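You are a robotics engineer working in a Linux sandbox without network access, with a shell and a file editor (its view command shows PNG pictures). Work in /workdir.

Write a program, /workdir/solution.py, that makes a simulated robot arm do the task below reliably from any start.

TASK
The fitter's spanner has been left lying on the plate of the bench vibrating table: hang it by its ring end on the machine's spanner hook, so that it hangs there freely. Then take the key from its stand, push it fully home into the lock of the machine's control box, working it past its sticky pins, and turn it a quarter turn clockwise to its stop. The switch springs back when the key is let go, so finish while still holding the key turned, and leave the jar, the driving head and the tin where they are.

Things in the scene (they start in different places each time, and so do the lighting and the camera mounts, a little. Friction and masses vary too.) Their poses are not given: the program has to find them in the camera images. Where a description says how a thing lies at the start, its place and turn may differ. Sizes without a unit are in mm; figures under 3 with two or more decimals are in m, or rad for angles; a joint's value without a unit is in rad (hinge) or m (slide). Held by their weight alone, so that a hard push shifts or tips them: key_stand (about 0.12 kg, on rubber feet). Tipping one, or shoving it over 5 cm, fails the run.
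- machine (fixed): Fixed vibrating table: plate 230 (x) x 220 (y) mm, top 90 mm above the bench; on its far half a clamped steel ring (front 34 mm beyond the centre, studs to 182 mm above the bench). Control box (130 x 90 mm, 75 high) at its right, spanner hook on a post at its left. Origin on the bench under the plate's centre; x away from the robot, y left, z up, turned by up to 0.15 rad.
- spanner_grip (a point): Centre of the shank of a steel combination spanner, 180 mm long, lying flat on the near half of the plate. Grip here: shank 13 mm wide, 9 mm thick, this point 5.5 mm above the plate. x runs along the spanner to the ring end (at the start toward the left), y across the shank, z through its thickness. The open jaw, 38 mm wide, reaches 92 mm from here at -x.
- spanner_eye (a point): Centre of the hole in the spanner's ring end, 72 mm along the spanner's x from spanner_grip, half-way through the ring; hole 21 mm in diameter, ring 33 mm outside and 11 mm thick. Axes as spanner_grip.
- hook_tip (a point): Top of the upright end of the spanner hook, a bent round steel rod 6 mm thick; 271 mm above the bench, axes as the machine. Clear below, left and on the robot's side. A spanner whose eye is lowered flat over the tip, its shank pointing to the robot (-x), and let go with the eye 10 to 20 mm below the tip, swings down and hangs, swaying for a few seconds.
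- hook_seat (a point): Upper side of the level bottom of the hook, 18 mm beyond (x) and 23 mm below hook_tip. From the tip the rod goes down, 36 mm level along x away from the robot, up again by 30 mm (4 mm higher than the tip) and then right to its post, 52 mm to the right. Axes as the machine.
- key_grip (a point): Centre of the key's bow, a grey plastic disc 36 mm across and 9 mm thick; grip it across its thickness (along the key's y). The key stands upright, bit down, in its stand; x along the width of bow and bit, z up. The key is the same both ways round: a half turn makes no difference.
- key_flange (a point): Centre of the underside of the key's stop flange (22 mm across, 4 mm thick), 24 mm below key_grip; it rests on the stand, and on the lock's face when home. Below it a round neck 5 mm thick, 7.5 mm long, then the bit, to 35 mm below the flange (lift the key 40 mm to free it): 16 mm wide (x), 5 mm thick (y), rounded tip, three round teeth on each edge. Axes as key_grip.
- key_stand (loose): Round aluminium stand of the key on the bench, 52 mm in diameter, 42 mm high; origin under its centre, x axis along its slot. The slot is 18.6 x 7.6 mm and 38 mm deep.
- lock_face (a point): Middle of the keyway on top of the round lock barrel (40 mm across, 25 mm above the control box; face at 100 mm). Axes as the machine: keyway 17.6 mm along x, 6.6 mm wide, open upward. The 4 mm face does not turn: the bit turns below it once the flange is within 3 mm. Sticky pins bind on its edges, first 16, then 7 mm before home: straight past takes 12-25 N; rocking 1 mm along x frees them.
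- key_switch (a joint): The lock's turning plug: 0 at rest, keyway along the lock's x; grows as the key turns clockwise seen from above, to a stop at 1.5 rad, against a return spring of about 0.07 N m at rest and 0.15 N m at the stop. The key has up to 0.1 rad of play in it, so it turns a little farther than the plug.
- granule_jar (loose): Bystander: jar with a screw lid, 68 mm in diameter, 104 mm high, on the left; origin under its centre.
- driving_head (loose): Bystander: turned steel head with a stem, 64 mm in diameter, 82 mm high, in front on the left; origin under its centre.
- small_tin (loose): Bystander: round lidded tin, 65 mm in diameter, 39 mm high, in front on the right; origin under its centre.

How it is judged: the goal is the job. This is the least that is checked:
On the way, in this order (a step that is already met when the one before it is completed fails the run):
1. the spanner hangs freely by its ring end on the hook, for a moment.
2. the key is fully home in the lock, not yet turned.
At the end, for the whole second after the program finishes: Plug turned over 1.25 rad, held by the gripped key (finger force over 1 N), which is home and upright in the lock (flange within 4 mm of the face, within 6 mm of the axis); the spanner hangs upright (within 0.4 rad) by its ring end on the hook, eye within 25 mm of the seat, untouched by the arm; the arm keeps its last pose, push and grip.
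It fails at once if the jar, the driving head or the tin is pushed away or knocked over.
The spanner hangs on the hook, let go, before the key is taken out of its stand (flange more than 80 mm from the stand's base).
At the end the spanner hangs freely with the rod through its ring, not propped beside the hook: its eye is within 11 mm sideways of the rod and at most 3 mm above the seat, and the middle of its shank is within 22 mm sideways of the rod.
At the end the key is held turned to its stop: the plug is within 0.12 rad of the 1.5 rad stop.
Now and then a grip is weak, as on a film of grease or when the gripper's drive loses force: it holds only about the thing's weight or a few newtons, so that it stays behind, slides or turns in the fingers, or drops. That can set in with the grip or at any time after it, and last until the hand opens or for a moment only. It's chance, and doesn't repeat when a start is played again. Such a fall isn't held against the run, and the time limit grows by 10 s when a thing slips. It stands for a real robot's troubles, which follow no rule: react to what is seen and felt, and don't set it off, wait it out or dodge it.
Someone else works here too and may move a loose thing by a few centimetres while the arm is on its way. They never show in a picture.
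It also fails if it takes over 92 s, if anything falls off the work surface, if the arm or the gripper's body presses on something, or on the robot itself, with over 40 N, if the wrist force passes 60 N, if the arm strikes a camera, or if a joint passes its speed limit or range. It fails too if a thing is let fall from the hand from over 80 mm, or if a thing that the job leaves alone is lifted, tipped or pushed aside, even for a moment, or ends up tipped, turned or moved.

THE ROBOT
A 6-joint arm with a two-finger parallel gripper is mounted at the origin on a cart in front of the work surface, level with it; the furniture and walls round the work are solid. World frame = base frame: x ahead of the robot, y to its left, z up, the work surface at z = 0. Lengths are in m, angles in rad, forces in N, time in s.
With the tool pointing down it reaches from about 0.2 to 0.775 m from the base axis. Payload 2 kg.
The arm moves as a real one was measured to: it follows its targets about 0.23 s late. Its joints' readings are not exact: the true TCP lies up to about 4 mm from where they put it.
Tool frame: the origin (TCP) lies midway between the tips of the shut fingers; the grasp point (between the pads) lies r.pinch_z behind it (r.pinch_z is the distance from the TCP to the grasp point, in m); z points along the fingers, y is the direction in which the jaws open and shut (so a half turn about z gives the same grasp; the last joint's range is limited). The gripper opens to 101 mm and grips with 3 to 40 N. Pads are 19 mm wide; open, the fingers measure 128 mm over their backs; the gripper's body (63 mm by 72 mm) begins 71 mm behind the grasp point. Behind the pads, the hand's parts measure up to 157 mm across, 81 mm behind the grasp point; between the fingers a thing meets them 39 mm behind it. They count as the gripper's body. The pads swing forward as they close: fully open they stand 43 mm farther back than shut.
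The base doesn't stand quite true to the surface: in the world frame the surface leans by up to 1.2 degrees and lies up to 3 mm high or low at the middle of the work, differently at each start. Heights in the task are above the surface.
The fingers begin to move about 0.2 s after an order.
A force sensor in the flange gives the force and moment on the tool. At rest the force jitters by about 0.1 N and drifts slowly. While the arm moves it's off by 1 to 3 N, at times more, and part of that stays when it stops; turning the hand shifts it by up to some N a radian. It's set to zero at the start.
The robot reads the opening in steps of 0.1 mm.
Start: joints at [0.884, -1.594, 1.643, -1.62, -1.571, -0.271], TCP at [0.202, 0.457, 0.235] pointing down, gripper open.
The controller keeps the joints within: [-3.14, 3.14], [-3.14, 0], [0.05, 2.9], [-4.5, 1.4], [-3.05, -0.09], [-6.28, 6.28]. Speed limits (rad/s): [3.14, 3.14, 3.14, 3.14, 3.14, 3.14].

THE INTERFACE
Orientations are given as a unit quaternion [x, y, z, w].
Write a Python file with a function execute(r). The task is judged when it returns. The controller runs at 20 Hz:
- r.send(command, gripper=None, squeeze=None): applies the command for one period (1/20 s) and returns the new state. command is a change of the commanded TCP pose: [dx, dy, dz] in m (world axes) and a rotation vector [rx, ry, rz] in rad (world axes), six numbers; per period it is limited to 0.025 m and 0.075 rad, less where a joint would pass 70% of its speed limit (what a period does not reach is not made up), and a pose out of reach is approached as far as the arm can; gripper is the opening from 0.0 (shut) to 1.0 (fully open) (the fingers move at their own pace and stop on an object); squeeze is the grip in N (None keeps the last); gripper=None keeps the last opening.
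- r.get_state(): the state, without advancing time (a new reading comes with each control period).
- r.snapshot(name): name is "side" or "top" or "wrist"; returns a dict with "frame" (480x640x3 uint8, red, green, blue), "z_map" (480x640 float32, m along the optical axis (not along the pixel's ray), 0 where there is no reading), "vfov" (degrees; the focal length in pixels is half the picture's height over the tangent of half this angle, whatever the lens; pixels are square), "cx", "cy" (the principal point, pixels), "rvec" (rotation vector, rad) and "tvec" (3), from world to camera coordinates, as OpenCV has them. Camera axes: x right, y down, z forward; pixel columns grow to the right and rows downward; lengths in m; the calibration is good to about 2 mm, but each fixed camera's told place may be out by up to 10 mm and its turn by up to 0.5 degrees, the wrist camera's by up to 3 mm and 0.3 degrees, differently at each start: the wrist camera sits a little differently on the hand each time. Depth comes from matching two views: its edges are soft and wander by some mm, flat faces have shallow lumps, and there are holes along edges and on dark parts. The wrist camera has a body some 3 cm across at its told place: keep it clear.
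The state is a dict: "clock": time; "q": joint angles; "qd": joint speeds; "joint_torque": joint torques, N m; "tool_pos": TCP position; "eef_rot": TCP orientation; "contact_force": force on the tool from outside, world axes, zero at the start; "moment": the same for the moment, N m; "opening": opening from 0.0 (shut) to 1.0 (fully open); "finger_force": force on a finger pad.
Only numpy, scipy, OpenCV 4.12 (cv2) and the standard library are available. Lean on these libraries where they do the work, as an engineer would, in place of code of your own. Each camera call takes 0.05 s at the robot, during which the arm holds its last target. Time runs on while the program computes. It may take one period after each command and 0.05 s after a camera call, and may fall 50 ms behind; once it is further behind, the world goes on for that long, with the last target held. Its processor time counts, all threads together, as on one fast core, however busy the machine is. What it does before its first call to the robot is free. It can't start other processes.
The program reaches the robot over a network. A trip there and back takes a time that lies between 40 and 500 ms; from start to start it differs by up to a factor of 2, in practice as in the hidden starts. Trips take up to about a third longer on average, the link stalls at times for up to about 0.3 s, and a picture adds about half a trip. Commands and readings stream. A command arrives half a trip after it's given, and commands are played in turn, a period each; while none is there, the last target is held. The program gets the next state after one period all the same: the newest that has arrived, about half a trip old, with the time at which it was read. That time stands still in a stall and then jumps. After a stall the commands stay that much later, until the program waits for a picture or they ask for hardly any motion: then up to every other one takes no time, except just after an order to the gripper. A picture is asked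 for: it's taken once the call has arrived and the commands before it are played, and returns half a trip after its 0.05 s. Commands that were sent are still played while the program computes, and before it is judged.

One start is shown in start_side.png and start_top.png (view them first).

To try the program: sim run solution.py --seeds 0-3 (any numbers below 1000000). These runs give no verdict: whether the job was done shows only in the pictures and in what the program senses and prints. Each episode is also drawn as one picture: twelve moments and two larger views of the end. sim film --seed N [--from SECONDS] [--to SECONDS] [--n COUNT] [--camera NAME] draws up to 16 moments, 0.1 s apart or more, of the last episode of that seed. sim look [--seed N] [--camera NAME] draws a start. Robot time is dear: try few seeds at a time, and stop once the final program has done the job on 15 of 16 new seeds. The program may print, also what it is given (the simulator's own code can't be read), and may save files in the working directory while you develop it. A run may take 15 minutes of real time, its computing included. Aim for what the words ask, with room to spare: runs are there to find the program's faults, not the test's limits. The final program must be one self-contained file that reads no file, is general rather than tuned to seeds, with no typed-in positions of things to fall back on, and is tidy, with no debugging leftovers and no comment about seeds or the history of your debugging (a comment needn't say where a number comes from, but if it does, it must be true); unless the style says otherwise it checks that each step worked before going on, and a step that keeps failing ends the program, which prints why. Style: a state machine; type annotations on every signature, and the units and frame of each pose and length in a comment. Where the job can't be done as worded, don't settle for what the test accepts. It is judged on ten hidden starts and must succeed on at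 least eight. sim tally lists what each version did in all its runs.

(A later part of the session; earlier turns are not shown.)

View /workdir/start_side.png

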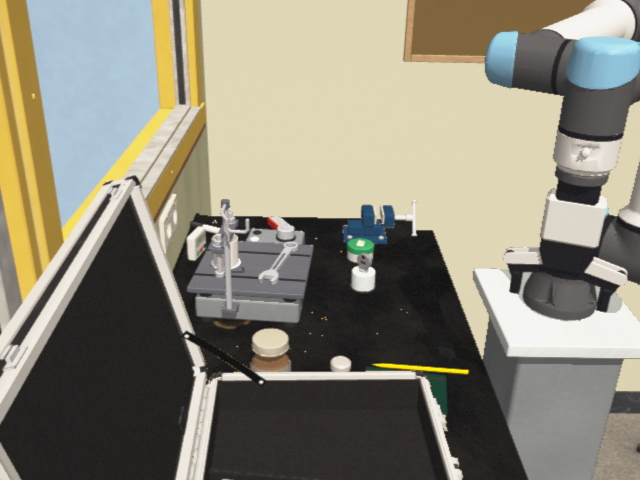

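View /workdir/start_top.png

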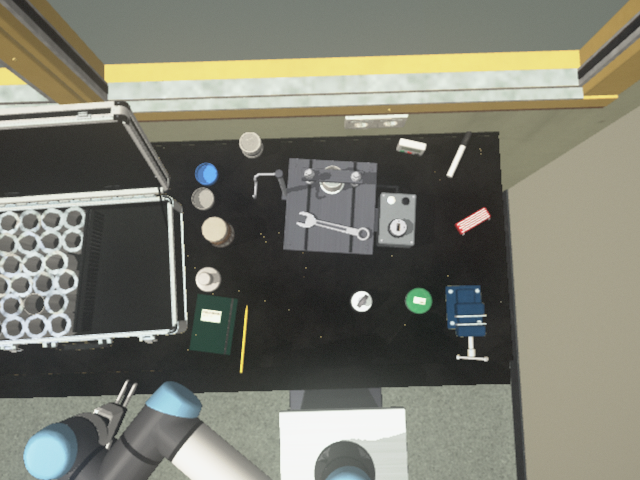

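```bash
cd /workdir && cat solution.py | sed -n 1,520p
```

```bash
cd /workdir && cat solution.py | sed -n 520,1100p
```

```bash
cd /workdir && sim film --seed 210 --from 18 --to 23 --n 16 --camera side; sim tally | tail -20
```

```text
"""Hang the spanner on the machine's hook, then push the key home in the lock and hold it turned.

Units: m, rad, N, N m and s throughout; `3 * MM` is 3 mm in m.
Frames:
  world    the robot's base: x ahead, y left, z up.
  machine  on the bench under the plate's centre: x away from the robot, y left, z up.
  tool     at the TCP: z along the fingers, y along the jaws' travel, the wrist camera on +x.
  spanner  at the centre of the shank: x toward the ring, z through its thickness.
  key      at the centre of the bow: x along its width, y through its thickness, the bit on -z.
  hook     at the top of the hook's tip, axes as the machine.
  lock     at the middle of the keyway on the lock's face, axes as the machine.
A pose is in the world frame unless its comment names another. In `frame @ pose(...)`, and in a box
or height map taken in a frame, the figures are in m and rad in that frame.
"""

from collections import Counter, deque
from collections.abc import Callable, Iterator, Sequence
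from enum import Enum, auto
from itertools import product
from typing import Any, Protocol

import cv2
import numpy as np
from scipy import ndimage, optimize
from scipy.spatial.transform import Rotation

Array = np.ndarray
Triple = tuple[float, float, float]
Shape = Callable[[Array], Array]  # points (m, the thing's frame) -> signed distances to it (m)

MM = 1e-3
PERIOD = 0.05  # s, of the controller

# Sizes of the things, m.
PLATE_SIZE = (0.230, 0.220)  # along machine x and y
PLATE_TOP = 0.090  # above the bench
HOOK_TOP = 0.271  # above the bench
LOCK_TOP = 0.100  # above the bench
STAND_TOP = 0.042  # above the bench
KEYWAY_SIZE = (0.0176, 0.0066)  # along lock x and y
SHANK_WIDTH = 0.013
SHANK_THICKNESS = 0.009
SHANK_LIFT = 0.0055  # of the spanner's origin above what it lies on
EYE_AHEAD = 0.072  # along spanner x
RING_RADIUS = 0.0165  # outside
BOW_RADIUS = 0.018
BOW_THICKNESS = 0.009
FLANGE_RADIUS = 0.011
FLANGE_CENTRE = np.array([0.0, 0.0, -0.022])  # key frame
FLANGE_BELOW = 0.024  # from the bow's centre to the flange's underside, along key -z
TIP_BELOW = 0.059  # from the bow's centre to the bit's tip, along key -z
PLUG_STOP = 1.5  # rad; the key's play makes the hand turn a little farther

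# The gripper, m, tool frame.
FULL_OPENING = 0.101
PAD_WIDTH = 0.019
LINK_LENGTH = 0.055  # with LINK_ANGLE (rad, when shut): the arc on which the pads swing 43 mm back
LINK_ANGLE = 0.0585
NARROW_OPENING = 0.030  # to pass over the shank or the bow's thickness
WIDE_OPENING = 0.050  # to pass over the bow's width, and to let the spanner swing out
SQUEEZE = 40.0  # N
FIRM_GRIP = 15.0  # N on a pad; less is a weak grip

# Motion.
FAST, CAREFUL = 0.40, 0.08  # m/s, peak
SPIN = 1.2  # rad/s, peak
BUMP_FORCE = 25.0  # N, change of force that stops a move through free space
HIGH_CRUISE = 0.33  # m, TCP height above the bench that clears the hook and its post
LOW_CRUISE = 0.21  # m, TCP height above the bench that clears the studs
KEY_CRUISE = 0.18  # m, TCP height above the bench at which a held key clears plate and lock
WRIST_BEHIND = 0.33  # m along tool -z, roughly
WRIST_REACH = (0.28, 0.76)  # m from the base axis; nearer, the wrist folds onto the upper arm
MAX_SETBACKS = 4  # per step


# ---------------------------------------------------------------------------------- geometry

class Pose:
    """A frame within a parent frame: its origin (m) and its axes (columns of a rotation)."""

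    def __init__(self, pos: Array, axes: Array) -> None:
        self.pos = np.asarray(pos, float)
        self.axes = axes

    def __matmul__(self, child: "Pose") -> "Pose":
        return Pose(self.apply(child.pos), self.axes @ child.axes)

    def inverse(self) -> "Pose":
        return Pose(-self.axes.T @ self.pos, self.axes.T)

    def apply(self, points: Array) -> Array:
        """Points (m) of this frame, expressed in the parent frame."""
        return points @ self.axes.T + self.pos

    def shifted(self, offset: Array) -> "Pose":
        """This pose moved by an offset (m, parent frame)."""
        return Pose(self.pos + offset, self.axes)

    def angles(self) -> Array:
        """Yaw, pitch and roll, rad."""
        return Rotation.from_matrix(self.axes).as_euler("ZYX")

    def gap(self, other: "Pose") -> tuple[float, float]:
        """Distance (m) and angle (rad) to another pose in the same parent frame."""
        turn = Rotation.from_matrix(self.axes.T @ other.axes)
        return float(np.linalg.norm(other.pos - self.pos)), float(turn.magnitude())


def pose(x: float = 0.0, y: float = 0.0, z: float = 0.0,
         yaw: float = 0.0, pitch: float = 0.0, roll: float = 0.0) -> Pose:
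    """A pose from a position (m) and angles (rad) in its parent frame."""
    return Pose(np.array([x, y, z]), Rotation.from_euler("ZYX", [yaw, pitch, roll]).as_matrix())


WORLD = pose()
DOWN = pose(roll=np.pi)  # the tool pointing along -z of a frame, its camera on that frame's +x


def pad_setback(opening: float) -> float:
    """How far (m, along tool -z) the fingertips stand behind the TCP at an opening (m)."""
    angle = np.arcsin(np.sin(LINK_ANGLE) + opening / 2 / LINK_LENGTH)
    return float(LINK_LENGTH * (np.cos(LINK_ANGLE) - np.cos(angle)))


def extruded(outline: Array, depth: Array) -> Array:
    """Signed distance (m) to a prism, from those to its outline and to its pair of faces."""
    outside = np.hypot(np.maximum(outline, 0), np.maximum(depth, 0))
    return outside + np.minimum(np.maximum(outline, depth), 0)


def spanner_outline(x: Array, y: Array) -> Array:
    """Signed distance (m) to the outline of the spanner, from points (m) in its x-y plane."""
    ring = np.abs(np.hypot(x - EYE_AHEAD, y) - 0.0135) - 0.003
    shank = extruded(np.abs(x) - 0.059, np.abs(y) - SHANK_WIDTH / 2)
    mouth = np.maximum(x + 0.073, np.abs(y) - 0.009)
    jaw = np.maximum(np.hypot(x + 0.074, y) - 0.019, -mouth)
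    return np.minimum.reduce([ring, shank, jaw])


def spanner_top(points: Array) -> Array:
    """How far (m) points of the spanner's top face stray from its middle; centres a fit."""
    return np.maximum(spanner_outline(points[:, 0], points[:, 1]) + 2 * MM, 0)


def bow_shape(points: Array) -> Array:
    """Signed distance (m) to the bow, from points (m) in the key frame."""
    x, y, z = points.T
    return extruded(np.hypot(x, z) - BOW_RADIUS, np.abs(y) - BOW_THICKNESS / 2)


def key_shape(points: Array) -> Array:
    """Signed distance (m) to the key as seen from +y, from points (m) in the key frame.

    The shape is solid toward -y, so that no fit can settle on the side that is out of sight.
    """
    x, y, z = points.T
    radius = np.hypot(x, np.maximum(y, 0))
    shoulder = extruded(np.abs(x) - 0.010, np.abs(z + 0.010) - 0.010)
    bow = extruded(np.minimum(np.hypot(x, z) - BOW_RADIUS, shoulder), y - BOW_THICKNESS / 2)
    flange = extruded(radius - FLANGE_RADIUS, np.abs(z - FLANGE_CENTRE[2]) - 0.002)
    neck = extruded(radius - 0.0025, np.abs(z + 0.028) - 0.004)
    blade = np.maximum(np.hypot(x, np.minimum(z + TIP_BELOW - 0.008, 0)) - 0.008, z + 0.0315)
    return np.minimum.reduce([bow, flange, neck, extruded(blade, y - 0.0025)])


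def key_outline(x: Array, y: Array) -> Array:
    """Signed distance (m) to the outline of a lying key, from points (m), x toward its bit."""
    return key_shape(np.column_stack([y.ravel(), 0 * x.ravel(), -x.ravel()])).reshape(x.shape)


def hook_shape(points: Array) -> Array:
    """Signed distance (m) to the U of the hook, from points (m) in the hook frame."""
    x, y, z = points.T
    upright = np.hypot(np.abs(x - 0.018) - 0.018, z - np.clip(z, -0.026, -0.003))
    level = np.hypot(x - np.clip(x, 0, 0.036), z + 0.026)
    return np.hypot(np.minimum(upright, level), y) - 0.003


# ---------------------------------------------------------------------------------- perception

class View:
    """One picture, with its depth as points."""

    def __init__(self, shot: dict[str, Any]) -> None:
        self.colour = shot["frame"]
        self.focal = len(self.colour) / 2 / np.tan(np.radians(shot["vfov"]) / 2)  # pixels
        self.centre = np.array([shot["cx"], shot["cy"]])  # pixels
        self.camera = Pose(shot["tvec"], Rotation.from_rotvec(shot["rvec"]).as_matrix()).inverse()
        depth, window = shot["z_map"], np.ones((3, 3), np.uint8)
        spread = cv2.dilate(depth, window) - cv2.erode(np.where(depth > 0, depth, np.inf), window)
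        rows, cols = np.nonzero((depth > 0) & (spread < 0.05 * depth))  # drop soft edges
        rays = np.stack([cols - shot["cx"], rows - shot["cy"], np.full(len(rows), self.focal)])
        self.cloud = (rays * depth[rows, cols] / self.focal).astype(np.float32)  # m, camera frame

    def points(self, frame: Pose, low: Triple, high: Triple) -> Array:
        """The points (m, in `frame`) within a box whose corners (m) are given in that frame."""
        camera = frame.inverse() @ self.camera
        cloud = camera.axes.astype(np.float32) @ self.cloud + camera.pos.astype(np.float32)[:, None]
        inside = (cloud > np.float32(low)[:, None]) & (cloud < np.float32(high)[:, None])
        return cloud[:, inside.all(axis=0)].T.astype(float)

    def colours_at(self, frame: Pose, points: Array) -> Array:
        """The picture's colours at a grid of points (m, in `frame`)."""
        seen = (self.camera.inverse() @ frame).apply(points)
        pixels = (seen[..., :2] / seen[..., 2:] * self.focal + self.centre).astype(np.float32)
        return cv2.remap(self.colour.astype(np.float32), pixels, None, cv2.INTER_LINEAR)


class HeightMap:
    """The highest point (m) in each square cell of a box in `frame`, holes filled from nearby."""

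    def __init__(self, view: View, frame: Pose, low: Triple, high: Triple, cell: float) -> None:
        points = view.points(frame, low, high)
        self.corner, self.cell = np.array(low[:2]), cell  # m, in `frame`
        z = np.full(np.add(self.index(np.array(high[:2])), 1), low[2], np.float32)
        np.maximum.at(z, self.index(points[:, :2]), points[:, 2].astype(np.float32))
        self.seen = z > np.float32(low[2])
        nearest = ndimage.distance_transform_edt(~self.seen, return_distances=False,
                                                 return_indices=True)
        self.z = z[tuple(nearest)]

    def index(self, places: Array) -> tuple[Array, ...]:
        """The cells of places (x, y in m, the map's frame)."""
        return tuple(np.rint((places - self.corner) / self.cell).astype(int).T)

    def offsets(self, reach: float) -> Array:
        """The x and y offsets (m) of the cells within `reach` (m) of a cell."""
        cells = int(reach / self.cell)
        return np.mgrid[-cells:cells + 1, -cells:cells + 1] * self.cell

    def peak(self, score: Array) -> tuple[Array, float]:
        """The place (x, y in m, the map's frame) and value of the highest score."""
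        best = np.unravel_index(np.argmax(score), score.shape)
        return self.corner + np.array(best) * self.cell, float(score[best])


def share(mask: Array, inside: Array, outside: Array | None = None) -> Array:
    """For each cell, the share of a footprint that the mask fills, less that of a second one."""
    kernel = inside / inside.sum() - (0 if outside is None else outside / outside.sum())
    return cv2.filter2D(mask.astype(np.float32), -1, kernel, borderType=cv2.BORDER_CONSTANT)


def fit_plane(points: Array) -> Pose:
    """The frame whose x-y plane fits most of some roughly level points (m), in their frame."""
    design = np.column_stack([points[:, :2], np.ones(len(points))])
    error = np.abs(points[:, 2] - np.median(points[:, 2]))
    for _ in range(4):
        keep = error <= 3 * np.median(error)
        plane = np.linalg.lstsq(design[keep], points[keep, 2], rcond=None)[0]
        error = np.abs(design @ plane - points[:, 2])
    return pose(z=plane[2], pitch=-np.arctan(plane[0]), roll=np.arctan(plane[1]))


def fit_shape(points: Array, shape: Shape, free: Sequence[str]) -> tuple[Pose, float]:
    """Fit a shape to points (m) given in a guess of its frame, varying the named terms of `pose`.

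    Returns the shape's pose in that guess, and the share of the points that lie on it.
    """
    if len(points) < 30:
        return pose(), 0.0
    points = points[::len(points) // 1000 + 1]

    def residuals(values: Array) -> Array:
        return shape(pose(**dict(zip(free, values))).inverse().apply(points))

    scale = [MM if name in "xyz" else 0.03 for name in free]
    fit = optimize.least_squares(residuals, np.zeros(len(free)), loss="cauchy", f_scale=MM,
                                 x_scale=scale, max_nfev=30, xtol=1e-3, gtol=None)
    return pose(**dict(zip(free, fit.x))), float(np.mean(np.abs(fit.fun) < 1.5 * MM))


def find_plate(view: View) -> Array | None:
    """The rough centre of the plate (x, y in m, world) in the overhead picture."""
    heights = HeightMap(view, WORLD, (0.25, -0.5, -0.04), (0.95, 0.5, 0.3), 5 * MM)
    x, y = heights.offsets(0.15)
    plate = (np.abs(x) < PLATE_SIZE[0] / 2) & (np.abs(y) < PLATE_SIZE[1] / 2)
    raised = heights.z - np.percentile(heights.z[heights.seen], 30)
    level = (raised > PLATE_TOP - 0.012) & (raised < 0.19)  # plate, clamp and studs
    centre, score = heights.peak(share(level, plate, ~plate))
    return centre if score > 0.5 else None


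def find_machine(view: View, near: Array) -> Pose | None:
    """The machine frame, from a wrist view of the whole plate around `near` (x, y in m, world)."""
    frame = pose(*near, PLATE_TOP)
    top = view.points(frame, (-0.09, -0.09, -0.015), (0.09, 0.09, 0.015))
    if len(top) < 1000:
        return None
    frame = frame @ fit_plane(top[::4])
    heights = HeightMap(view, frame, (-0.18, -0.18, -0.11), (0.18, 0.18, 0.015), 1.5 * MM)
    level = ndimage.binary_closing(heights.seen & (heights.z > -4 * MM), iterations=2)
    labels, _ = ndimage.label(ndimage.binary_opening(level, np.ones((9, 9))))
    cells = np.argwhere(labels == 1 + np.argmax(np.bincount(labels.ravel())[1:]))
    centre, size, degrees = cv2.minAreaRect(np.float32(heights.corner + cells * heights.cell))
    if not np.allclose(sorted(size), sorted(PLATE_SIZE), atol=0.012):
        return None
    return frame @ pose(*centre, -PLATE_TOP, np.radians((degrees + 45) % 90 - 45))


def camera_error(view: View, tool: Pose) -> Array | None:
    """The shift (m, tool frame) that puts the fully open pads, as seen, where they really are."""
    half = FULL_OPENING / 2
    x, y, _ = view.points(tool, (-0.015, -half - 0.015, -0.070), (0.016, half + 0.015, -0.052)).T
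    front = x[(np.abs(np.abs(y) - half - 0.006) < 0.003) & (x > 0.004)]
    inner = y[(np.abs(np.abs(y) - half) < 0.005) & (np.abs(x) < 0.004)]
    if min(len(front), np.sum(inner > 0), np.sum(inner < 0)) < 30:
        return None
    middle = (np.median(inner[inner > 0]) + np.median(inner[inner < 0])) / 2
    return np.array([PAD_WIDTH / 2 - np.median(front), -middle, 0.0])


def find_hook(view: View, machine: Pose) -> Pose | None:
    """The hook frame, from a wrist view of the machine's left side."""
    heights = HeightMap(view, machine, (-0.15, 0.12, -0.02), (0.15, 0.30, HOOK_TOP + 0.02), 2 * MM)
    x, y = heights.offsets(0.04)
    rod = (x >= 0) & (x < 0.036) & (np.abs(y) < 0.003)
    around = (x > -0.015) & (x < 0.03) & (np.abs(y) < 0.015) & ((x < -0.005) | (np.abs(y) > 0.007))
    tip, score = heights.peak(share(heights.z > HOOK_TOP - 0.032, rod, around))
    return refine_hook(view, machine @ pose(*tip, HOOK_TOP)) if score > 0.5 else None


def refine_hook(view: View, guess: Pose) -> Pose | None:
    """The hook frame, from a guess within some mm."""
    rod = view.points(guess, (-0.012, -0.010, -0.028), (0.042, 0.010, 0.003))
    offset, quality = fit_shape(rod, hook_shape, ("x", "y"))
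    return guess @ offset if quality > 0.5 else None


def spanner_hangs(view: View, hook: Pose) -> bool:
    """Whether the ring is seen from above astride the level part of the hook."""
    side = view.points(hook, (-0.008, -0.020, -0.040), (0.040, 0.020, -0.005))[:, 1]
    pixel = view.camera.gap(hook)[0] / view.focal  # m
    return min(np.sum(side > 0.006), np.sum(side < -0.006)) * pixel ** 2 > 20 * MM ** 2


def find_lock(view: View, machine: Pose) -> Pose | None:
    """The lock frame: the barrel's face is found in depth, the keyway's edges in colour."""
    heights = HeightMap(view, machine, (-0.15, -0.26, 0.0), (0.12, -0.11, LOCK_TOP + 0.008), MM)
    radius = np.hypot(*heights.offsets(0.028))
    face, beside = (radius > 0.011) & (radius < 0.020), (radius > 0.020) & (radius < 0.027)
    level = heights.seen & (heights.z > LOCK_TOP - 6 * MM)
    centre, score = heights.peak(share(level, face, beside))
    if score < 0.5:
        return None
    lock = machine @ pose(*centre, LOCK_TOP)
    top = view.points(lock, (-0.014, -0.014, -0.006), (0.014, 0.014, 0.006))
    lock = lock @ pose(z=np.median(top[np.abs(top[:, 1]) > 0.006, 2]))

    cell = 0.1 * MM
    x, y = np.mgrid[-140:141, -80:81] * cell
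    blue = view.colours_at(lock, np.dstack([x, y, 0 * x]))[..., 2]  # darkest on the brass plug
    slopes = np.gradient(ndimage.gaussian_filter(np.log(blue + 30), 2))
    edges, camera = np.zeros_like(x), lock.inverse().apply(view.camera.pos)
    for axis in (0, 1):
        half = round(KEYWAY_SIZE[axis] / 2 / cell)  # cells
        length = round(0.8 * KEYWAY_SIZE[1 - axis] / cell)  # cells
        along_edge = ndimage.uniform_filter1d(slopes[axis], length, axis=1 - axis)
        for side in (-1, 1):
            if side * camera[axis] > -0.5 * camera[2]:  # else the inner wall shows there instead
                edges += side * np.roll(along_edge, -side * half, axis)
    edges[(np.abs(x) > 3 * MM) | (np.abs(y) > 3 * MM)] = -np.inf
    best = np.unravel_index(np.argmax(edges), edges.shape)
    return lock @ pose(x[best], y[best])


def lying_matches(view: View, machine: Pose, outline: Callable[[Array, Array], Array],
                  reach: float) -> Iterator[Pose]:
    """Likely places of a flat thing, best first, as level frames on what it would lie on.

    The frames are those of its outline, which stays within `reach` (m) of its origin.
    """
    heights = HeightMap(view, machine, (-0.42, -0.36, -0.02), (0.18, 0.36, 0.125), 3 * MM)
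    ground = cv2.morphologyEx(cv2.medianBlur(heights.z, 3), cv2.MORPH_OPEN, np.ones((15, 15)))
    raised = (heights.z - ground > 4.5 * MM) & (heights.z - ground < 0.028)
    x, y = heights.offsets(reach + 0.01)
    yaws = np.linspace(-np.pi, np.pi, round(reach / MM), endpoint=False)
    scores = []
    for yaw in yaws:
        distance = outline(x * np.cos(yaw) + y * np.sin(yaw), y * np.cos(yaw) - x * np.sin(yaw))
        scores.append(share(raised, distance < 0, (distance > 3 * MM) & (distance < 9 * MM)))
    scores = np.array(scores)
    best = scores.max(axis=0)
    for _ in range(6):
        centre, score = heights.peak(best)
        if score < 0.64:
            return
        i, j = heights.index(centre)
        yield machine @ pose(*centre, ground[i, j], yaws[np.argmax(scores[:, i, j])])
        best[max(i - 7, 0):i + 8, max(j - 7, 0):j + 8] = 0


def refine_spanner(view: View, guess: Pose, start: float) -> Pose | None:
    """The spanner frame, from a guess and the part of its top beyond `start` (m, spanner x)."""
    shank = view.points(guess, (start, -0.014, 0.0), (0.05, 0.014, 0.014))
    if len(shank) < 50:
        return None
    plane = fit_plane(shank)
    top = guess @ pose(z=plane.pos[2], pitch=plane.angles()[1])
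    face = view.points(top, (start, -0.028, -3 * MM), (0.115, 0.028, 4 * MM))
    if len(face) < 100:
        return None
    slide = pose(np.percentile(face[:, 0], 98) + 2 * MM - EYE_AHEAD - RING_RADIUS)
    offset, quality = fit_shape(slide.inverse().apply(face), spanner_top, ("x", "y", "yaw"))
    return top @ slide @ offset @ pose(z=-SHANK_THICKNESS / 2) if quality > 0.7 else None


def find_lying_spanner(view: View, machine: Pose) -> Pose | None:
    """The frame of the lying spanner."""
    for match in lying_matches(view, machine, spanner_outline, 0.092):
        if spanner := refine_spanner(view, match @ pose(z=SHANK_LIFT), -0.05):
            return spanner
    return None


def find_held_spanner(view: View, tool: Pose) -> Pose | None:
    """The frame of the spanner in the fingers, unless it has swung out of sight."""
    pivot = tool @ pose(z=-0.010) @ DOWN  # about where the shank's top leaves the pads
    x, _, z = view.points(pivot, (0.018, -0.004, -0.04), (0.045, 0.004, 0.04)).T
    if len(x) < 50:
        return None
    guess = pivot @ pose(pitch=-np.median(np.arctan2(z, x))) @ pose(z=-0.006)
    return refine_spanner(view, guess, 0.018)


def find_upright_key(view: View, guess: Pose) -> Pose | None:
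    """The frame of an upright key, from a guess of its bow's centre, which also picks its +x."""
    top = view.points(guess, (-0.022, -0.022, 0.007), (0.022, 0.022, BOW_RADIUS + 0.005))
    if len(top) < 30:
        return None
    along = np.linalg.eigh(np.cov(top[:, :2].T))[1][:, 1]
    along = along * np.copysign(1, along[0])
    start = pose(*np.median(top[:, :2], axis=0), 0.0, np.arctan2(along[1], along[0]))
    offset, quality = fit_shape(start.inverse().apply(top), bow_shape, ("x", "y", "z", "yaw"))
    return guess @ start @ offset if quality > 0.7 and abs(offset.pos[2]) < 6 * MM else None


def find_key_in_stand(view: View, machine: Pose) -> Pose | None:
    """The frame of the key, if it is in its stand."""
    heights = HeightMap(view, machine, (-0.42, -0.36, -0.02), (0.18, 0.36, 0.11), 2 * MM)
    radius = np.hypot(*heights.offsets(0.036))
    bow = STAND_TOP + FLANGE_BELOW  # m, height of its centre above the bench
    centre, score = heights.peak(np.minimum.reduce([
        share(np.abs(heights.z - STAND_TOP) < 6 * MM, (radius > 0.012) & (radius < 0.024)),
        share(heights.z < STAND_TOP / 2, (radius > 0.029) & (radius < 0.035)),
        share(np.abs(heights.z - bow - BOW_RADIUS) < 8 * MM, radius < 0.004)]))
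    return find_upright_key(view, machine @ pose(*centre, bow)) if score > 0.4 else None


def find_key_in_lock(view: View, lock: Pose) -> Pose | None:
    """The frame of the key, if it stands in the keyway, leaning as far as its bow is off centre."""
    above = view.points(lock, (-0.012, -0.008, 0.03), (0.012, 0.008, TIP_BELOW + BOW_RADIUS))
    if len(above) < 30:
        return None
    key = find_upright_key(view, lock @ pose(z=np.percentile(above[:, 2], 90) - BOW_RADIUS))
    if key is None:
        return None
    x, _, z = lock.inverse().apply(key.pos)
    lean = np.arctan2(x, z + 0.01) if z > FLANGE_BELOW + 3 * MM else 0.0  # rad; none when home
    return lock @ pose(x, 0.0, z, pitch=lean)


def refine_key(view: View, guess: Pose) -> Pose | None:
    """The frame of a key whose face (+y) is toward the camera, from a guess within some mm."""
    key = guess
    for margin, floor in ((0.012, -0.008), (0.003, -0.001)):  # m: off the shape, along key y
        points = view.points(key, (-0.016, floor, -0.07), (0.016, 0.02, 0.025))
        points = points[key_shape(points) < margin]
        offset, quality = fit_shape(points, key_shape, ("x", "y", "z", "yaw", "pitch", "roll"))
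        key = key @ offset
    distance, angle = key.gap(guess)
    if quality < 0.72 or distance > 0.015 or angle > 0.45:
        return None
    x, _, z = offset.inverse().apply(points).T
    bow, bit = np.abs(z) < 0.01, z < -0.035
    whole = min(bow.mean(), bit.mean()) > 0.08 and np.ptp(np.percentile(x[bow], [3, 97])) > 0.021
    return key if whole else None


def find_lying_key(view: View, machine: Pose) -> Pose | None:
    """The frame of a key that lies on its flange, its +y up."""
    lying = pose(z=FLANGE_RADIUS, yaw=-np.pi / 2, roll=np.pi / 2)  # in the frame of its outline
    for match in lying_matches(view, machine, key_outline, TIP_BELOW):
        key = refine_key(view, match @ lying)
        if key and abs((match.inverse() @ key).apply(FLANGE_CENTRE)[2] - FLANGE_RADIUS) < 4 * MM:
            return key
    return None


def find_held_bow(view: View, tool: Pose) -> Array | None:
    """The centre (m, tool frame) of the bow of a key held across its thickness."""
    rim = view.points(tool @ DOWN, (-0.02, -0.0025, -0.012), (0.03, 0.0025, 0.05))
    if len(rim) < 30:
        return None
    top = np.percentile(rim[:, 2], 95)
    start = pose(np.median(rim[rim[:, 2] > top - 0.003, 0]), 0.0, top - BOW_RADIUS)
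    rim = start.inverse().apply(rim)
    offset, quality = fit_shape(rim[rim[:, 2] > 0], bow_shape, ("x", "z"))
    return (DOWN @ start @ offset).pos if quality > 0.6 else None


def key_swing(view: View, key: Pose) -> float:
    """How far (rad, about key y) the near edge of a free bit shows the key to have swung."""
    x, _, z = view.points(key, (-0.03, -0.0025, -0.050), (0.03, 0.0025, -0.034)).T
    if len(x) < 10:
        return 0.0
    swing = float(np.median(np.arcsin(0.007 / np.hypot(x, z)) - np.arctan2(x, -z)))
    return swing if abs(swing) > 0.06 else 0.0


def obstruction(scene: Array, tool: Pose, opening: float, camera: Array) -> int:
    """How many points of a scene the hand would meet on its way down to a tool pose.

    Scene (m) and tool are in the machine frame; the opening is in m, and `camera` is the wrist
    camera's place (m, tool frame).
    """
    half = opening / 2
    boxes = [((0, 0, -0.070), (0.016, half + 0.034, 0.023)),  # links; centre, half size (m, tool)
             ((0, 0, -0.215), (0.045, 0.045, 0.132)),  # body and wrist
             (camera, (0.027, 0.027, 0.027))]
    for side in (-1, 1):
```

```text
    for side in (-1, 1):
        boxes += [((0, side * (half + 0.007), -0.028), (0.010, 0.007, 0.012)),  # pad
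                  ((0, side * (half + 0.011), -0.042), (0.010, 0.011, 0.006))]  # knuckle
    points = tool.inverse().apply(scene)
    points = points[(points[:, 2] < -0.016) & (np.abs(points[:, 1]) < 0.1)]
    count = 0
    for lift in (0.0, 0.05, 0.1, 0.15):  # m
        for centre, size in boxes:
            inside = np.abs(points - (tool.axes[2] * lift + centre)) < size
            count = max(count, int(inside.all(axis=1).sum()))
    return count


# ---------------------------------------------------------------------------------- the arm

class Robot(Protocol):
    def send(self, command: Sequence[float], gripper: float | None = None,
             squeeze: float | None = None) -> dict[str, Any]: ...

    def get_state(self) -> dict[str, Any]: ...

    def snapshot(self, name: str) -> dict[str, Any]: ...


class Step(Enum):
    SURVEY = auto()
    FIND_SPANNER = auto()
    GRIP_SPANNER = auto()
    CHECK_SPANNER_GRIP = auto()
    LAY_SPANNER_DOWN = auto()
    THREAD_RING = auto()
    RELEASE_SPANNER = auto()
    FIND_KEY = auto()
    GRIP_KEY = auto()
    PICK_UP_FALLEN_KEY = auto()
    CARRY_KEY = auto()
    ENTER_KEYWAY = auto()
    REGRIP_KEY = auto()
    PUSH_HOME = auto()
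    TURN_KEY = auto()
    DONE = auto()


class Setback(Exception):
    """A step's check failed; work resumes at the given step, or else at the same one."""

    def __init__(self, reason: str, resume: Step | None = None) -> None:
        super().__init__(reason)
        self.resume = resume


class Arm:
    """Motion, gripping and sensing on top of the robot's stream of pose changes."""

    def __init__(self, robot: Robot) -> None:
        self.robot = robot
        self.states = deque([robot.get_state()], maxlen=4)
        self.target = self.tool  # the commanded tool pose
        self.yaw = self.target.angles()[0]  # rad, world; of the target, counted past a half turn
        self.camera_shift = np.zeros(3)  # m, tool frame; from the camera's told to its true place
        self.zero = np.zeros(6)  # N and N m, world axes; the sensor's reading without contact

    @property
    def tool(self) -> Pose:
        state = self.states[-1]
        return Pose(state["tool_pos"], Rotation.from_quat(state["eef_rot"]).as_matrix())

    @property
    def opening(self) -> float:
        """Between the pads, m."""
        return self.states[-1]["opening"] * FULL_OPENING

    @property
    def empty(self) -> bool:
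        """Whether the fingers have shut on nothing."""
        return self.opening < 3 * MM

    @property
    def load(self) -> Array:
        """Force (N) and moment (N m) on the tool since the last tare, world axes."""
        return np.r_[self.states[-1]["contact_force"], self.states[-1]["moment"]] - self.zero

    @property
    def stalled(self) -> bool:
        """Whether the link has brought no new reading for two periods."""
        return len(self.states) > 2 and self.states[-1]["clock"] == self.states[-3]["clock"]

    def holds(self, width: float) -> bool:
        """Whether the fingers have stopped on something of this width (m)."""
        return abs(self.opening - width) < 1.5 * MM + 0.1 * width

    def grips(self, width: float) -> bool:
        """Whether they also squeeze it firmly."""
        return self.holds(width) and self.states[-1]["finger_force"] > FIRM_GRIP

    def tare(self) -> None:
        """Take the last few readings of the force sensor as its zero."""
        self.zero = np.mean([np.r_[s["contact_force"], s["moment"]] for s in self.states], axis=0)

    def step(self, target: Pose, opening: float | None = None) -> None:
        """Command a tool pose, and perhaps an opening (m), for one period."""
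        turn = Rotation.from_matrix(target.axes @ self.target.axes.T).as_rotvec()
        gripper = None if opening is None else opening / FULL_OPENING
        command = [*(target.pos - self.target.pos), *turn]
        self.states.append(self.robot.send(command, gripper=gripper, squeeze=SQUEEZE))
        self.yaw += (target.angles()[0] - self.yaw + np.pi) % (2 * np.pi) - np.pi
        self.target = target

    def wait(self, duration: float) -> None:
        """Hold the target for a time (s), not counting stalls of the link."""
        periods = round(duration / PERIOD)
        while periods > 0:
            self.step(self.target)
            periods -= not self.stalled

    def path(self, goal: Pose, speed: float, spin: float) -> Iterator[Pose]:
        """A tool pose per period on a smooth line, at a peak speed (m/s) and spin (rad/s)."""
        start = np.r_[self.target.pos, self.yaw, (self.target @ DOWN).angles()[1:]]
        change = np.r_[goal.pos, (goal @ DOWN).angles()] - start
        shortest = (change[3] + np.pi) % (2 * np.pi) - np.pi
        if abs(self.yaw + shortest) < 4.0:  # rad; else go the long way, for the last joint's range
            change[3] = shortest
        duration = 1.5 * max(np.linalg.norm(change[:3]) / speed, np.linalg.norm(change[3:]) / spin)
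        duration = max(duration, np.sqrt(np.linalg.norm(change[:3]) / 0.25))  # at most 1.5 m/s^2
        for t in np.linspace(0, 1, int(duration / PERIOD) + 2)[1:]:
            yield pose(*(start + change * t * t * (3 - 2 * t))) @ DOWN

    def move(self, goal: Pose, speed: float = FAST) -> None:
        """Command a path through free space, without waiting for the arm to catch up."""
        before = self.load[:3]
        for target in self.path(goal, speed, SPIN):
            self.step(target)
            if np.linalg.norm(self.load[:3] - before) > BUMP_FORCE:
                self.back_off()
                raise Setback("the hand bumped into something")

    def go(self, goal: Pose, speed: float = FAST) -> None:
        """Move to a tool pose and wait until the arm stands there."""
        for _ in range(2):
            self.move(goal, speed)
            for _ in range(25):
                self.wait(PERIOD)
                distance, angle = self.tool.gap(goal)
                if distance < 0.5 * MM and angle < 0.002:
                    return
            self.back_off()
        raise Setback("the arm did not reach its pose")

    def back_off(self) -> None:
        """Rise clear of any contact, and drop whatever motion the controller has cut short."""
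        for target in self.path(self.tool.shifted(np.array([0, 0, 0.01])), FAST, SPIN):
            self.step(target)
        self.wait(1.0)
        self.target = self.tool

    def creep(self, offset: Array, speed: float, limit: float) -> bool:
        """Move by an offset (m, world) at a speed (m/s), and tell whether a force (N) resisted.

        If one did, the target is taken back to where it was met.
        """
        start, length = self.target, np.linalg.norm(offset)
        self.tare()
        shares = np.linspace(0, 1, int(length / speed / PERIOD) + 2)[1:]
        for part in np.r_[shares, np.ones(7)]:  # the arm needs the extra periods to catch up
            self.step(start.shifted(offset * part))
            while self.stalled:
                self.step(self.target)
            if -self.load[:3] @ offset / length > limit:
                reached = (self.tool.pos - start.pos) @ offset / length ** 2
                self.step(start.shifted(offset * reached))
                return True
        return False

    def set_opening(self, opening: float) -> None:
        """Order an opening (m) without waiting for the fingers."""
        self.step(self.target, opening)

    def release(self, opening: float) -> None:
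        """Open the fingers to a width (m) and wait for them."""
        self.set_opening(opening)
        for _ in range(30):
            self.wait(PERIOD)
            if self.opening > opening - 2 * MM:
                return

    def close(self) -> None:
        """Shut the fingers and wait until they stand still."""
        before = self.opening
        self.set_opening(0.0)
        for _ in range(30):
            self.wait(PERIOD)
            change = abs(self.states[-1]["opening"] - self.states[0]["opening"]) * FULL_OPENING
            if self.opening < before - 3 * MM and change < 0.25 * MM:
                return

    def look(self) -> View:
        """A wrist picture, with the camera's place corrected."""
        view = View(self.robot.snapshot("wrist"))
        self.states.append(self.robot.get_state())
        view.camera = view.camera.shifted(self.tool.axes @ self.camera_shift)
        return view


# ---------------------------------------------------------------------------------- the job

# Where the TCP goes to look for things (x, y in m, machine frame), best first.
OVER_PLATE, OVER_FRONT = (-0.03, 0.04), (-0.17, 0.02)
SPANNER_LOOKOUTS = (OVER_PLATE, (-0.10, 0.17), OVER_FRONT)
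KEY_LOOKOUTS = (OVER_FRONT, OVER_PLATE, (-0.10, -0.15))
CLEAR_SPOT = pose(-0.055, 0.0, PLATE_TOP)  # machine frame: on the plate's free near half

# Tool in the spanner frame, best first: shifted along the shank (m) and leaning (rad) if need be.
SHANK_GRIPS = tuple(pose(x, z=PAD_WIDTH / 2 * abs(np.sin(lean)) - SHANK_LIFT, pitch=lean) @ DOWN
                    for x, lean in product((0.0, -0.012, 0.012), (0.0, -0.15, -0.3, 0.15, 0.3)))
KEY_GRIP = pose(z=-0.0185) @ DOWN  # tool in the key frame: fingertips just above the flange
# Tool in the frame under a lying key's bow: first the leaning grip with which the key can be stood
# up, then others for cramped places. The pads reach almost to the ground, because the key see-saws
# on its flange and the bow sinks when they touch it.
RIM_GRIPS = tuple(
    pose(z=1.2 * MM, yaw=yaw, pitch=lean) @ DOWN
    @ pose(-np.sign(lean) * PAD_WIDTH / 2, z=pad_setback(2 * BOW_RADIUS))
    for yaw, lean in [(0.0, -np.pi / 4), *product((0.0, 0.55, -0.55), (0.0, 0.4, -0.4))])
TIP_OFFSETS = (0.0, 2.0, -2.0, 4.0, -4.0)  # mm along lock y, tried in turn
ROCK_AMPLITUDE, ROCK_PERIOD = 2.2 * MM, 0.8  # m along lock x, s; lag and give take about half


class Job:
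    """The state machine: each step acts, checks the result and names the next step."""

    machine: Pose
    hook: Pose
    lock: Pose  # as seen with the hand upright
    keyway: Pose  # the lock frame as the hand, in its present attitude, has to aim for it
    camera: Array  # m, tool frame: the wrist camera's place
    fallen_key: Pose
    thing: Pose  # what is to be gripped next
    grip: Pose  # the tool in that thing's frame
    held: Pose  # the held thing in the tool frame

    def __init__(self, robot: Robot) -> None:
        self.arm = Arm(robot)
        self.height_calibrated = False
        self.by_rim = False  # whether the key is held across its width instead of its thickness

    def run(self) -> None:
        """Carry out each step by the method of its name, until done or a step keeps failing."""
        step, setbacks = Step.SURVEY, Counter()
        while step is not Step.DONE:
            try:
                step = getattr(self, step.name.lower())()
            except Setback as setback:
                setbacks[step] += 1
                print(f"{self.arm.states[-1]['clock']:.1f} s, {step.name}: {setback}")
                if setbacks[step] >= MAX_SETBACKS:
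                    print(f"Giving up: {step.name} keeps failing.")
                    return
                step = setback.resume or step
        print("Done: the spanner hangs on the hook and the key is held at its stop.")

    # Helpers.

    @property
    def up(self) -> Array:
        """The bench's normal, world frame."""
        return self.machine.axes[:, 2]

    def at_least(self, tool: Pose, height: float) -> Pose:
        """A tool pose, raised if it is less than a height (m) above the bench."""
        return tool.shifted(self.up * max(height - (tool.pos - self.machine.pos) @ self.up, 0))

    def travel(self, goal: Pose) -> None:
        """Go up, across and down to a tool pose, high enough to clear the hook if it is near."""
        distance, angle = self.arm.target.gap(goal)
        if distance > 0.05 or angle > 0.3:
            way = np.linspace(self.arm.target.pos, goal.pos, 20) - self.hook.pos
            cruise = HIGH_CRUISE if np.hypot(way[:, 0], way[:, 1]).min() < 0.12 else LOW_CRUISE
            self.arm.move(self.at_least(self.arm.target, cruise))
            self.arm.move(self.at_least(goal, cruise))
        self.arm.go(goal)

    def views_from(self, lookouts: Sequence[tuple[float, float]]) -> Iterator[View]:
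        """Wrist pictures from each lookout (x, y in m, machine frame) in turn, the hand empty."""
        if self.arm.opening < NARROW_OPENING - 2 * MM:
            self.arm.release(NARROW_OPENING)
        for x, y in lookouts:
            self.travel(self.machine @ pose(x, y, HIGH_CRUISE) @ DOWN)
            yield self.arm.look()

    def choose_grip(self, view: View, thing: Pose, grips: Sequence[Pose], opening: float) -> None:
        """Aim for a thing with the first grip (its frame) that has room at an opening (m)."""
        scene = view.points(self.machine, (-0.6, -0.6, 0.0), (0.4, 0.6, HOOK_TOP + 0.02))[::2]
        counts = []
        for grip in grips:
            tool = thing @ grip
            wrist = np.hypot(*(tool @ pose(z=-WRIST_BEHIND)).pos[:2])  # m from the base axis
            count = obstruction(scene, self.machine.inverse() @ tool, opening, self.camera)
            counts.append(count if WRIST_REACH[0] < wrist < WRIST_REACH[1] else np.inf)
            if counts[-1] < 10:
                break
        if min(counts) > 40:
            raise Setback("there is no room for the hand around it")
        self.thing, self.grip = thing, grips[int(np.argmin(counts))]

    def close_on(self, width: float, lift: float, retry: Step) -> None:
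        """Grip the thing aimed for across a width (m) and lift it (m), feeling the grip."""
        self.held = self.arm.target.inverse() @ self.thing
        clear = self.arm.target.shifted(self.up * 0.045)
        self.arm.close()
        reason = "the grip is weak" if self.arm.holds(width) else "the fingers missed"
        for target in self.arm.path(self.arm.target.shifted(self.up * lift), CAREFUL, SPIN):
            if not self.arm.grips(width):
                self.arm.release(width + 0.017)
                self.arm.move(clear, CAREFUL)
                raise Setback(reason, retry)
            self.arm.step(target)

    def carrying(self, thing: Pose) -> Pose:
        """The tool pose that brings the held thing to a pose."""
        return thing @ self.held.inverse()

    # The machine.

    def survey(self) -> Step:
        """Find the plate from overhead, then the machine and its hook from the wrist."""
        near = find_plate(View(self.arm.robot.snapshot("top")))
        if near is None:
            raise Setback("the plate is not in the overhead picture")
        self.arm.go(pose(*(near + OVER_PLATE), HIGH_CRUISE) @ DOWN)
        self.arm.camera_shift = np.zeros(3)
        shift = camera_error(self.arm.look(), self.arm.tool)
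        if shift is None:
            raise Setback("the wrist camera does not show the pads")
        self.arm.camera_shift = shift
        view = self.arm.look()
        self.camera = self.arm.tool.inverse().apply(view.camera.pos)
        machine = find_machine(view, near)
        hook = machine and find_hook(view, machine)
        lock = machine and find_lock(view, machine)
        if not (hook and lock):
            raise Setback("the machine, its hook or its lock is not in the wrist picture")
        self.machine, self.hook, self.lock = machine, hook, lock
        return Step.FIND_SPANNER

    # The spanner.

    def find_spanner(self) -> Step:
        """Find the spanner and a grip that keeps the ring in view and the camera off the post."""
        for view in self.views_from(SPANNER_LOOKOUTS):
            if spanner_hangs(view, self.hook):
                return Step.FIND_KEY
            if spanner := find_lying_spanner(view, self.machine):
                self.choose_grip(view, spanner, SHANK_GRIPS, NARROW_OPENING)
                return Step.GRIP_SPANNER
        raise Setback("the spanner is nowhere to be seen")

    def grip_spanner(self) -> Step:
        """Look again from 25 mm above the spanner, then grip its shank."""
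        self.arm.set_opening(NARROW_OPENING)
        self.travel((self.thing @ self.grip).shifted(self.up * 0.025))
        spanner = refine_spanner(self.arm.look(), self.thing, -0.03)
        if spanner is None or spanner.gap(self.thing)[0] > 0.012:
            raise Setback("the spanner has been moved", Step.FIND_SPANNER)
        self.thing = spanner
        if not self.height_calibrated:
            self.calibrate_height()
        self.arm.go(self.thing @ self.grip, CAREFUL)
        self.close_on(SHANK_WIDTH, 0.025, Step.GRIP_SPANNER)
        return Step.CHECK_SPANNER_GRIP

    def calibrate_height(self) -> None:
        """Touch down beside the shank, to learn how much too high or low the camera sees."""
        expected = (self.thing @ self.grip).shifted(-self.up * pad_setback(NARROW_OPENING))
        self.arm.go(expected.shifted(self.up * 5 * MM), CAREFUL)
        touched = self.arm.creep(-self.up * 10 * MM, 5 * MM, 2.5)
        error = (self.arm.target.pos - expected.pos) @ self.up  # m
        if not touched or abs(error) > 4.5 * MM:
            self.arm.move(expected.shifted(self.up * 0.03))
            raise Setback("the surface is not felt where it was seen", Step.FIND_SPANNER)
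        self.arm.camera_shift[2] -= error
        seen = (self.thing, self.machine, self.hook, self.lock)
        self.thing, self.machine, self.hook, self.lock = [p.shifted(self.up * error) for p in seen]
        self.height_calibrated = True

    def check_spanner(self, view: View, swing_limit: float) -> None:
        """Measure the spanner in the hand, where it may have swung by up to a limit (rad)."""
        if not self.arm.holds(SHANK_WIDTH):
            resume = Step.FIND_SPANNER if self.arm.empty else Step.LAY_SPANNER_DOWN
            raise Setback("the spanner's shank is not in the hand", resume)
        spanner = find_held_spanner(view, self.arm.tool)
        held = spanner and self.arm.tool.inverse() @ spanner
        if held is None or held.gap(self.grip.inverse())[1] > swing_limit:
            raise Setback("the spanner has turned in the fingers", Step.LAY_SPANNER_DOWN)
        self.held = held

    def check_spanner_grip(self) -> Step:
        """Make sure of the grip while the spanner is still just above where it lay."""
        self.arm.go(self.arm.target)
        self.check_spanner(self.arm.look(), 0.15)
        if not self.arm.grips(SHANK_WIDTH):
            raise Setback("the grip has weakened", Step.LAY_SPANNER_DOWN)
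        return Step.THREAD_RING

    def lay_spanner_down(self) -> Step:
        """Set the spanner down to grip it afresh: where it lay if that is near, or on the plate."""
        goal = self.thing @ self.grip
        if self.arm.target.gap(goal)[0] > 0.05:
            goal = self.machine @ CLEAR_SPOT @ pose(yaw=-np.pi / 2) @ DOWN
            self.travel(goal.shifted(self.up * 0.1))
        low = goal.pos + self.up * 0.013  # m, world; fingers that lose it still stop above it
        self.arm.creep(low - self.arm.target.pos, 0.04, 15.0)
        self.arm.release(NARROW_OPENING)
        return Step.FIND_SPANNER

    def eye_at(self, x: float, y: float, z: float) -> Pose:
        """The tool pose that holds the spanner level, its eye at a place (m, hook frame)."""
        return self.carrying(self.hook @ pose(x - EYE_AHEAD, y, z))

    def thread_ring(self) -> Step:
        """Measure ring and hook side by side in one picture, then lower the ring over the tip."""
        if self.arm.target.gap(self.eye_at(0, 0, 0))[0] > 0.06:
            past_post = self.hook.inverse().apply(self.arm.target.pos)[1] > -0.1
            self.arm.move(self.at_least(self.arm.target, HIGH_CRUISE if past_post else LOW_CRUISE))
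            self.arm.move(self.eye_at(-0.045, -0.03, 0.035))
        self.arm.go(self.eye_at(0.0, -0.03, 0.035))
        view = self.arm.look()
        self.check_spanner(view, 0.6)
        hook = refine_hook(view, self.hook)
        if hook is None:
            raise Setback("the hook is not where it was seen")
        self.hook = hook

        self.arm.go(self.eye_at(0.0, 0.0, 0.012))
        blocked = self.arm.creep(-self.up * 0.026, 0.03, 5.0)  # to 14 mm below the tip
        try:
            self.check_spanner(self.arm.look(), 0.8)
            x, y, z = (self.hook.inverse() @ self.arm.tool @ self.held @ pose(EYE_AHEAD)).pos
            if blocked or np.hypot(x, y) > 7 * MM or not -0.021 < z < -0.008:
                raise Setback("the ring did not go over the tip")
        except Setback:
            self.arm.move(self.arm.target.shifted(self.up * 0.05), CAREFUL)
            raise
        return Step.RELEASE_SPANNER

    def release_spanner(self) -> Step:
        """Let the spanner swing down, and see that its ring stays on the hook."""
        self.arm.release(WIDE_OPENING)
        self.arm.go(self.at_least(self.arm.target, HOOK_TOP + 0.035))
        if not any(spanner_hangs(self.arm.look(), self.hook) for _ in range(3)):
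            raise Setback("the spanner does not hang on the hook", Step.FIND_SPANNER)
        return Step.FIND_KEY

    # The key.

    def find_key(self) -> Step:
        """Find the key in its stand or, after a slip, in the lock or lying somewhere."""
        for view in self.views_from(KEY_LOOKOUTS):
            if key := find_key_in_stand(view, self.machine):
                self.choose_grip(view, key, [KEY_GRIP, pose(yaw=np.pi) @ KEY_GRIP], NARROW_OPENING)
                return Step.GRIP_KEY
            if find_key_in_lock(view, self.lock):
                return Step.REGRIP_KEY
            if key := find_lying_key(view, self.machine):
                self.fallen_key = key
                self.choose_grip(view, self.under_bow(key), RIM_GRIPS, WIDE_OPENING)
                return Step.PICK_UP_FALLEN_KEY
        raise Setback("the key is nowhere to be seen")

    def grip_key(self) -> Step:
        """Look again from just above the bow, then grip it across its thickness."""
        self.arm.set_opening(NARROW_OPENING)
        self.travel((self.thing @ self.grip).shifted(self.up * 0.046))
        key = find_upright_key(self.arm.look(), self.thing)
        if key is None or key.gap(self.thing)[0] > 0.008:
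            raise Setback("the key's stand has been moved", Step.FIND_KEY)
        self.thing, self.by_rim = key, False
        self.arm.move((key @ self.grip).shifted(self.up * 0.04))
        self.arm.go(key @ self.grip, CAREFUL)
        self.close_on(BOW_THICKNESS, 0.026, Step.GRIP_KEY)
        self.held = Pose(self.held.pos, KEY_GRIP.axes)  # the key is the same both ways round
        return Step.CARRY_KEY

    def under_bow(self, key: Pose) -> Pose:
        """The level frame under the bow of a lying key, on what it lies on, x toward the bit."""
        key = self.machine.inverse() @ key
        ground = key.apply(FLANGE_CENTRE)[2] - FLANGE_RADIUS  # m, machine frame
        yaw = np.arctan2(-key.axes[1, 2], -key.axes[0, 2])
        return self.machine @ pose(*key.pos[:2], ground, yaw)

    def pick_up_fallen_key(self) -> Step:
        """Grip a lying key by its rim, the hand leaning so that it can then be stood in the lock.

        Where there is no room to lean, the key is first moved onto the plate.
        """
        self.arm.set_opening(WIDE_OPENING)
        self.travel((self.thing @ self.grip).shifted(self.up * 0.035))
        key = refine_key(self.arm.look(), self.fallen_key)
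        if key is None:
            raise Setback("the key is not where it was seen", Step.FIND_KEY)
        self.fallen_key, self.thing, self.by_rim = key, self.under_bow(key), True
        self.arm.move((self.thing @ self.grip).shifted(self.up * 0.025))
        self.arm.go(self.thing @ self.grip, CAREFUL)
        self.close_on(2 * BOW_RADIUS, 0.02, Step.PICK_UP_FALLEN_KEY)
        if self.grip is RIM_GRIPS[0]:
            self.held = (self.thing @ self.grip).inverse() @ key
            return Step.CARRY_KEY
        self.travel(self.machine @ CLEAR_SPOT @ pose(-0.04, z=0.007) @ self.grip)
        self.arm.release(WIDE_OPENING)
        raise Setback("no room to lean the hand; the key is now on the plate", Step.FIND_KEY)

    @property
    def key_width(self) -> float:
        """Between the pads, m."""
        return 2 * BOW_RADIUS if self.by_rim else BOW_THICKNESS

    def key_at(self, height: float, x: float = 0.0, y: float = 0.0) -> Pose:
        """The tool pose that holds the key upright, its flange at x, y, height (m, lock frame)."""
        return self.carrying(self.keyway @ pose(x, y, height + FLANGE_BELOW))

    def flange_height(self, tool: Pose) -> float:
        """Of the held key above the lock's face (m), at a tool pose."""
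        return (self.keyway.inverse() @ tool @ self.held).pos[2] - FLANGE_BELOW

    def check_key(self, view: View, resume: Step) -> None:
        """Measure the key in the hand; if it is there but can't be made out, resume at a step."""
        tool, held = self.arm.tool, None
        if not self.arm.holds(self.key_width):
            raise Setback("the key is not in the hand", Step.FIND_KEY if self.arm.empty else resume)
        if self.by_rim:
            key = refine_key(view, tool @ self.held)
            held = key and tool.inverse() @ key
        elif (bow := find_held_bow(view, tool)) is not None:
            held = Pose(bow, self.held.axes)
        if held is None:
            raise Setback("the key is not seen in the hand", resume)
        self.held = held

    def carry_key(self) -> Step:
        """Bring the key beside the lock, and measure both in one picture."""
        self.arm.move(self.at_least(self.arm.target, KEY_CRUISE))
        if self.arm.empty:
            raise Setback("the key stayed behind", Step.FIND_KEY)
        self.keyway = self.lock
        beside = self.key_at(0.06, x=0.0 if self.by_rim else -0.027)
        self.arm.move(self.at_least(beside, KEY_CRUISE))
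        self.arm.go(beside)
        view = self.arm.look()
        self.check_key(view, Step.CARRY_KEY)
        keyway = find_lock(view, self.machine)
        if keyway is None:
            raise Setback("the lock is not in the wrist picture")
        self.keyway = keyway
        if not self.by_rim:
            self.held = self.held @ pose(pitch=key_swing(view, self.arm.tool @ self.held))
        return Step.ENTER_KEYWAY

    def enter_keyway(self) -> Step:
        """Lower the bit's tip into the keyway; if it meets the face, try to either side."""
        bit = TIP_BELOW - FLANGE_BELOW  # m
        for offset in np.array(TIP_OFFSETS) * MM:
            self.arm.go(self.key_at(bit + 2 * MM, y=offset), CAREFUL)
            self.arm.creep(-self.up * 0.012, 8 * MM, 4.0)
            if not self.by_rim:
                self.check_key(self.arm.look(), Step.CARRY_KEY)
            if self.flange_height(self.arm.target) < bit - 3.5 * MM:
                break
            self.arm.move(self.key_at(bit + 3 * MM, y=offset), CAREFUL)
        else:
            raise Setback("the bit does not enter the keyway", Step.CARRY_KEY)
        self.keyway = self.keyway @ pose(y=offset)
        if not self.by_rim and self.held.gap(KEY_GRIP.inverse())[0] < 4 * MM:
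            return Step.PUSH_HOME
        self.rock_down(0.018)  # just short of the first pin, where the key stands by itself
        return Step.REGRIP_KEY

    def rock_down(self, goal: float) -> bool:
        """Work the flange down to a height (m, lock frame), and tell whether it got there.

        The key is rocked along the keyway to free the pins, advances the slower the more it
        resists, and gives way to side forces. The arm lags, so the height is the commanded one.
        """
        height = self.flange_height(self.arm.target)  # m
```

```text
picture: /workdir/pics/part_24_210.png
versions 1-1: 1 runs
version 2, dev/cap1.py: 1 runs, on seeds 0; peak wrist force 1 N, highest fall 0 mm, largest shift of a thing to be left alone 0 mm
version 3, dev/exp1.py: 1 runs, on seeds 0; peak wrist force 33 N, highest fall 20 mm, largest shift of a thing to be left alone 0 mm
version 4, dev/wrap.py: 3 runs, on seeds 1-3; peak wrist force 24 N, highest fall 22 mm, largest shift of a thing to be left alone 0 mm
version 5, dev/f_keydrop.py: 1 runs, on seeds 4; peak wrist force 14 N, highest fall 60 mm, largest shift of a thing to be left alone 1 mm
version 6, dev/f_spdrop.py: 1 runs, on seeds 5; peak wrist force 14 N, highest fall 205 mm, largest shift of a thing to be left alone 0 mm
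version 7, dev/f_weakturn.py: 1 runs, on seeds 6; peak wrist force 16 N, highest fall 24 mm, largest shift of a thing to be left alone 0 mm
version 8, dev/f_keydrop2.py: 8 runs, on seeds 7-8,12-13; peak wrist force 54 N, highest fall 82 mm, largest shift of a thing to be left alone 10 mm
version 9, dev/f_offset.py: 2 runs, on seeds 9; peak wrist force 17 N, highest fall 249 mm, largest shift of a thing to be left alone 0 mm
version 10, dev/f_keydrop3.py: 2 runs, on seeds 10,14; peak wrist force 28 N, highest fall 109 mm, largest shift of a thing to be left alone 0 mm
version 11, dev/f_post.py: 1 runs, on seeds 11; peak wrist force 13 N, highest fall 19 mm, largest shift of a thing to be left alone 0 mm
version 12, solution.py: 4 runs, on seeds 100-103; peak wrist force 20 N, highest fall 23 mm, largest shift of a thing to be left alone 0 mm
version 13, solution.py as it stands: 16 runs, on seeds 200-215; peak wrist force 20 N, highest fall 22 mm, largest shift of a thing to be left alone 8 mm
```

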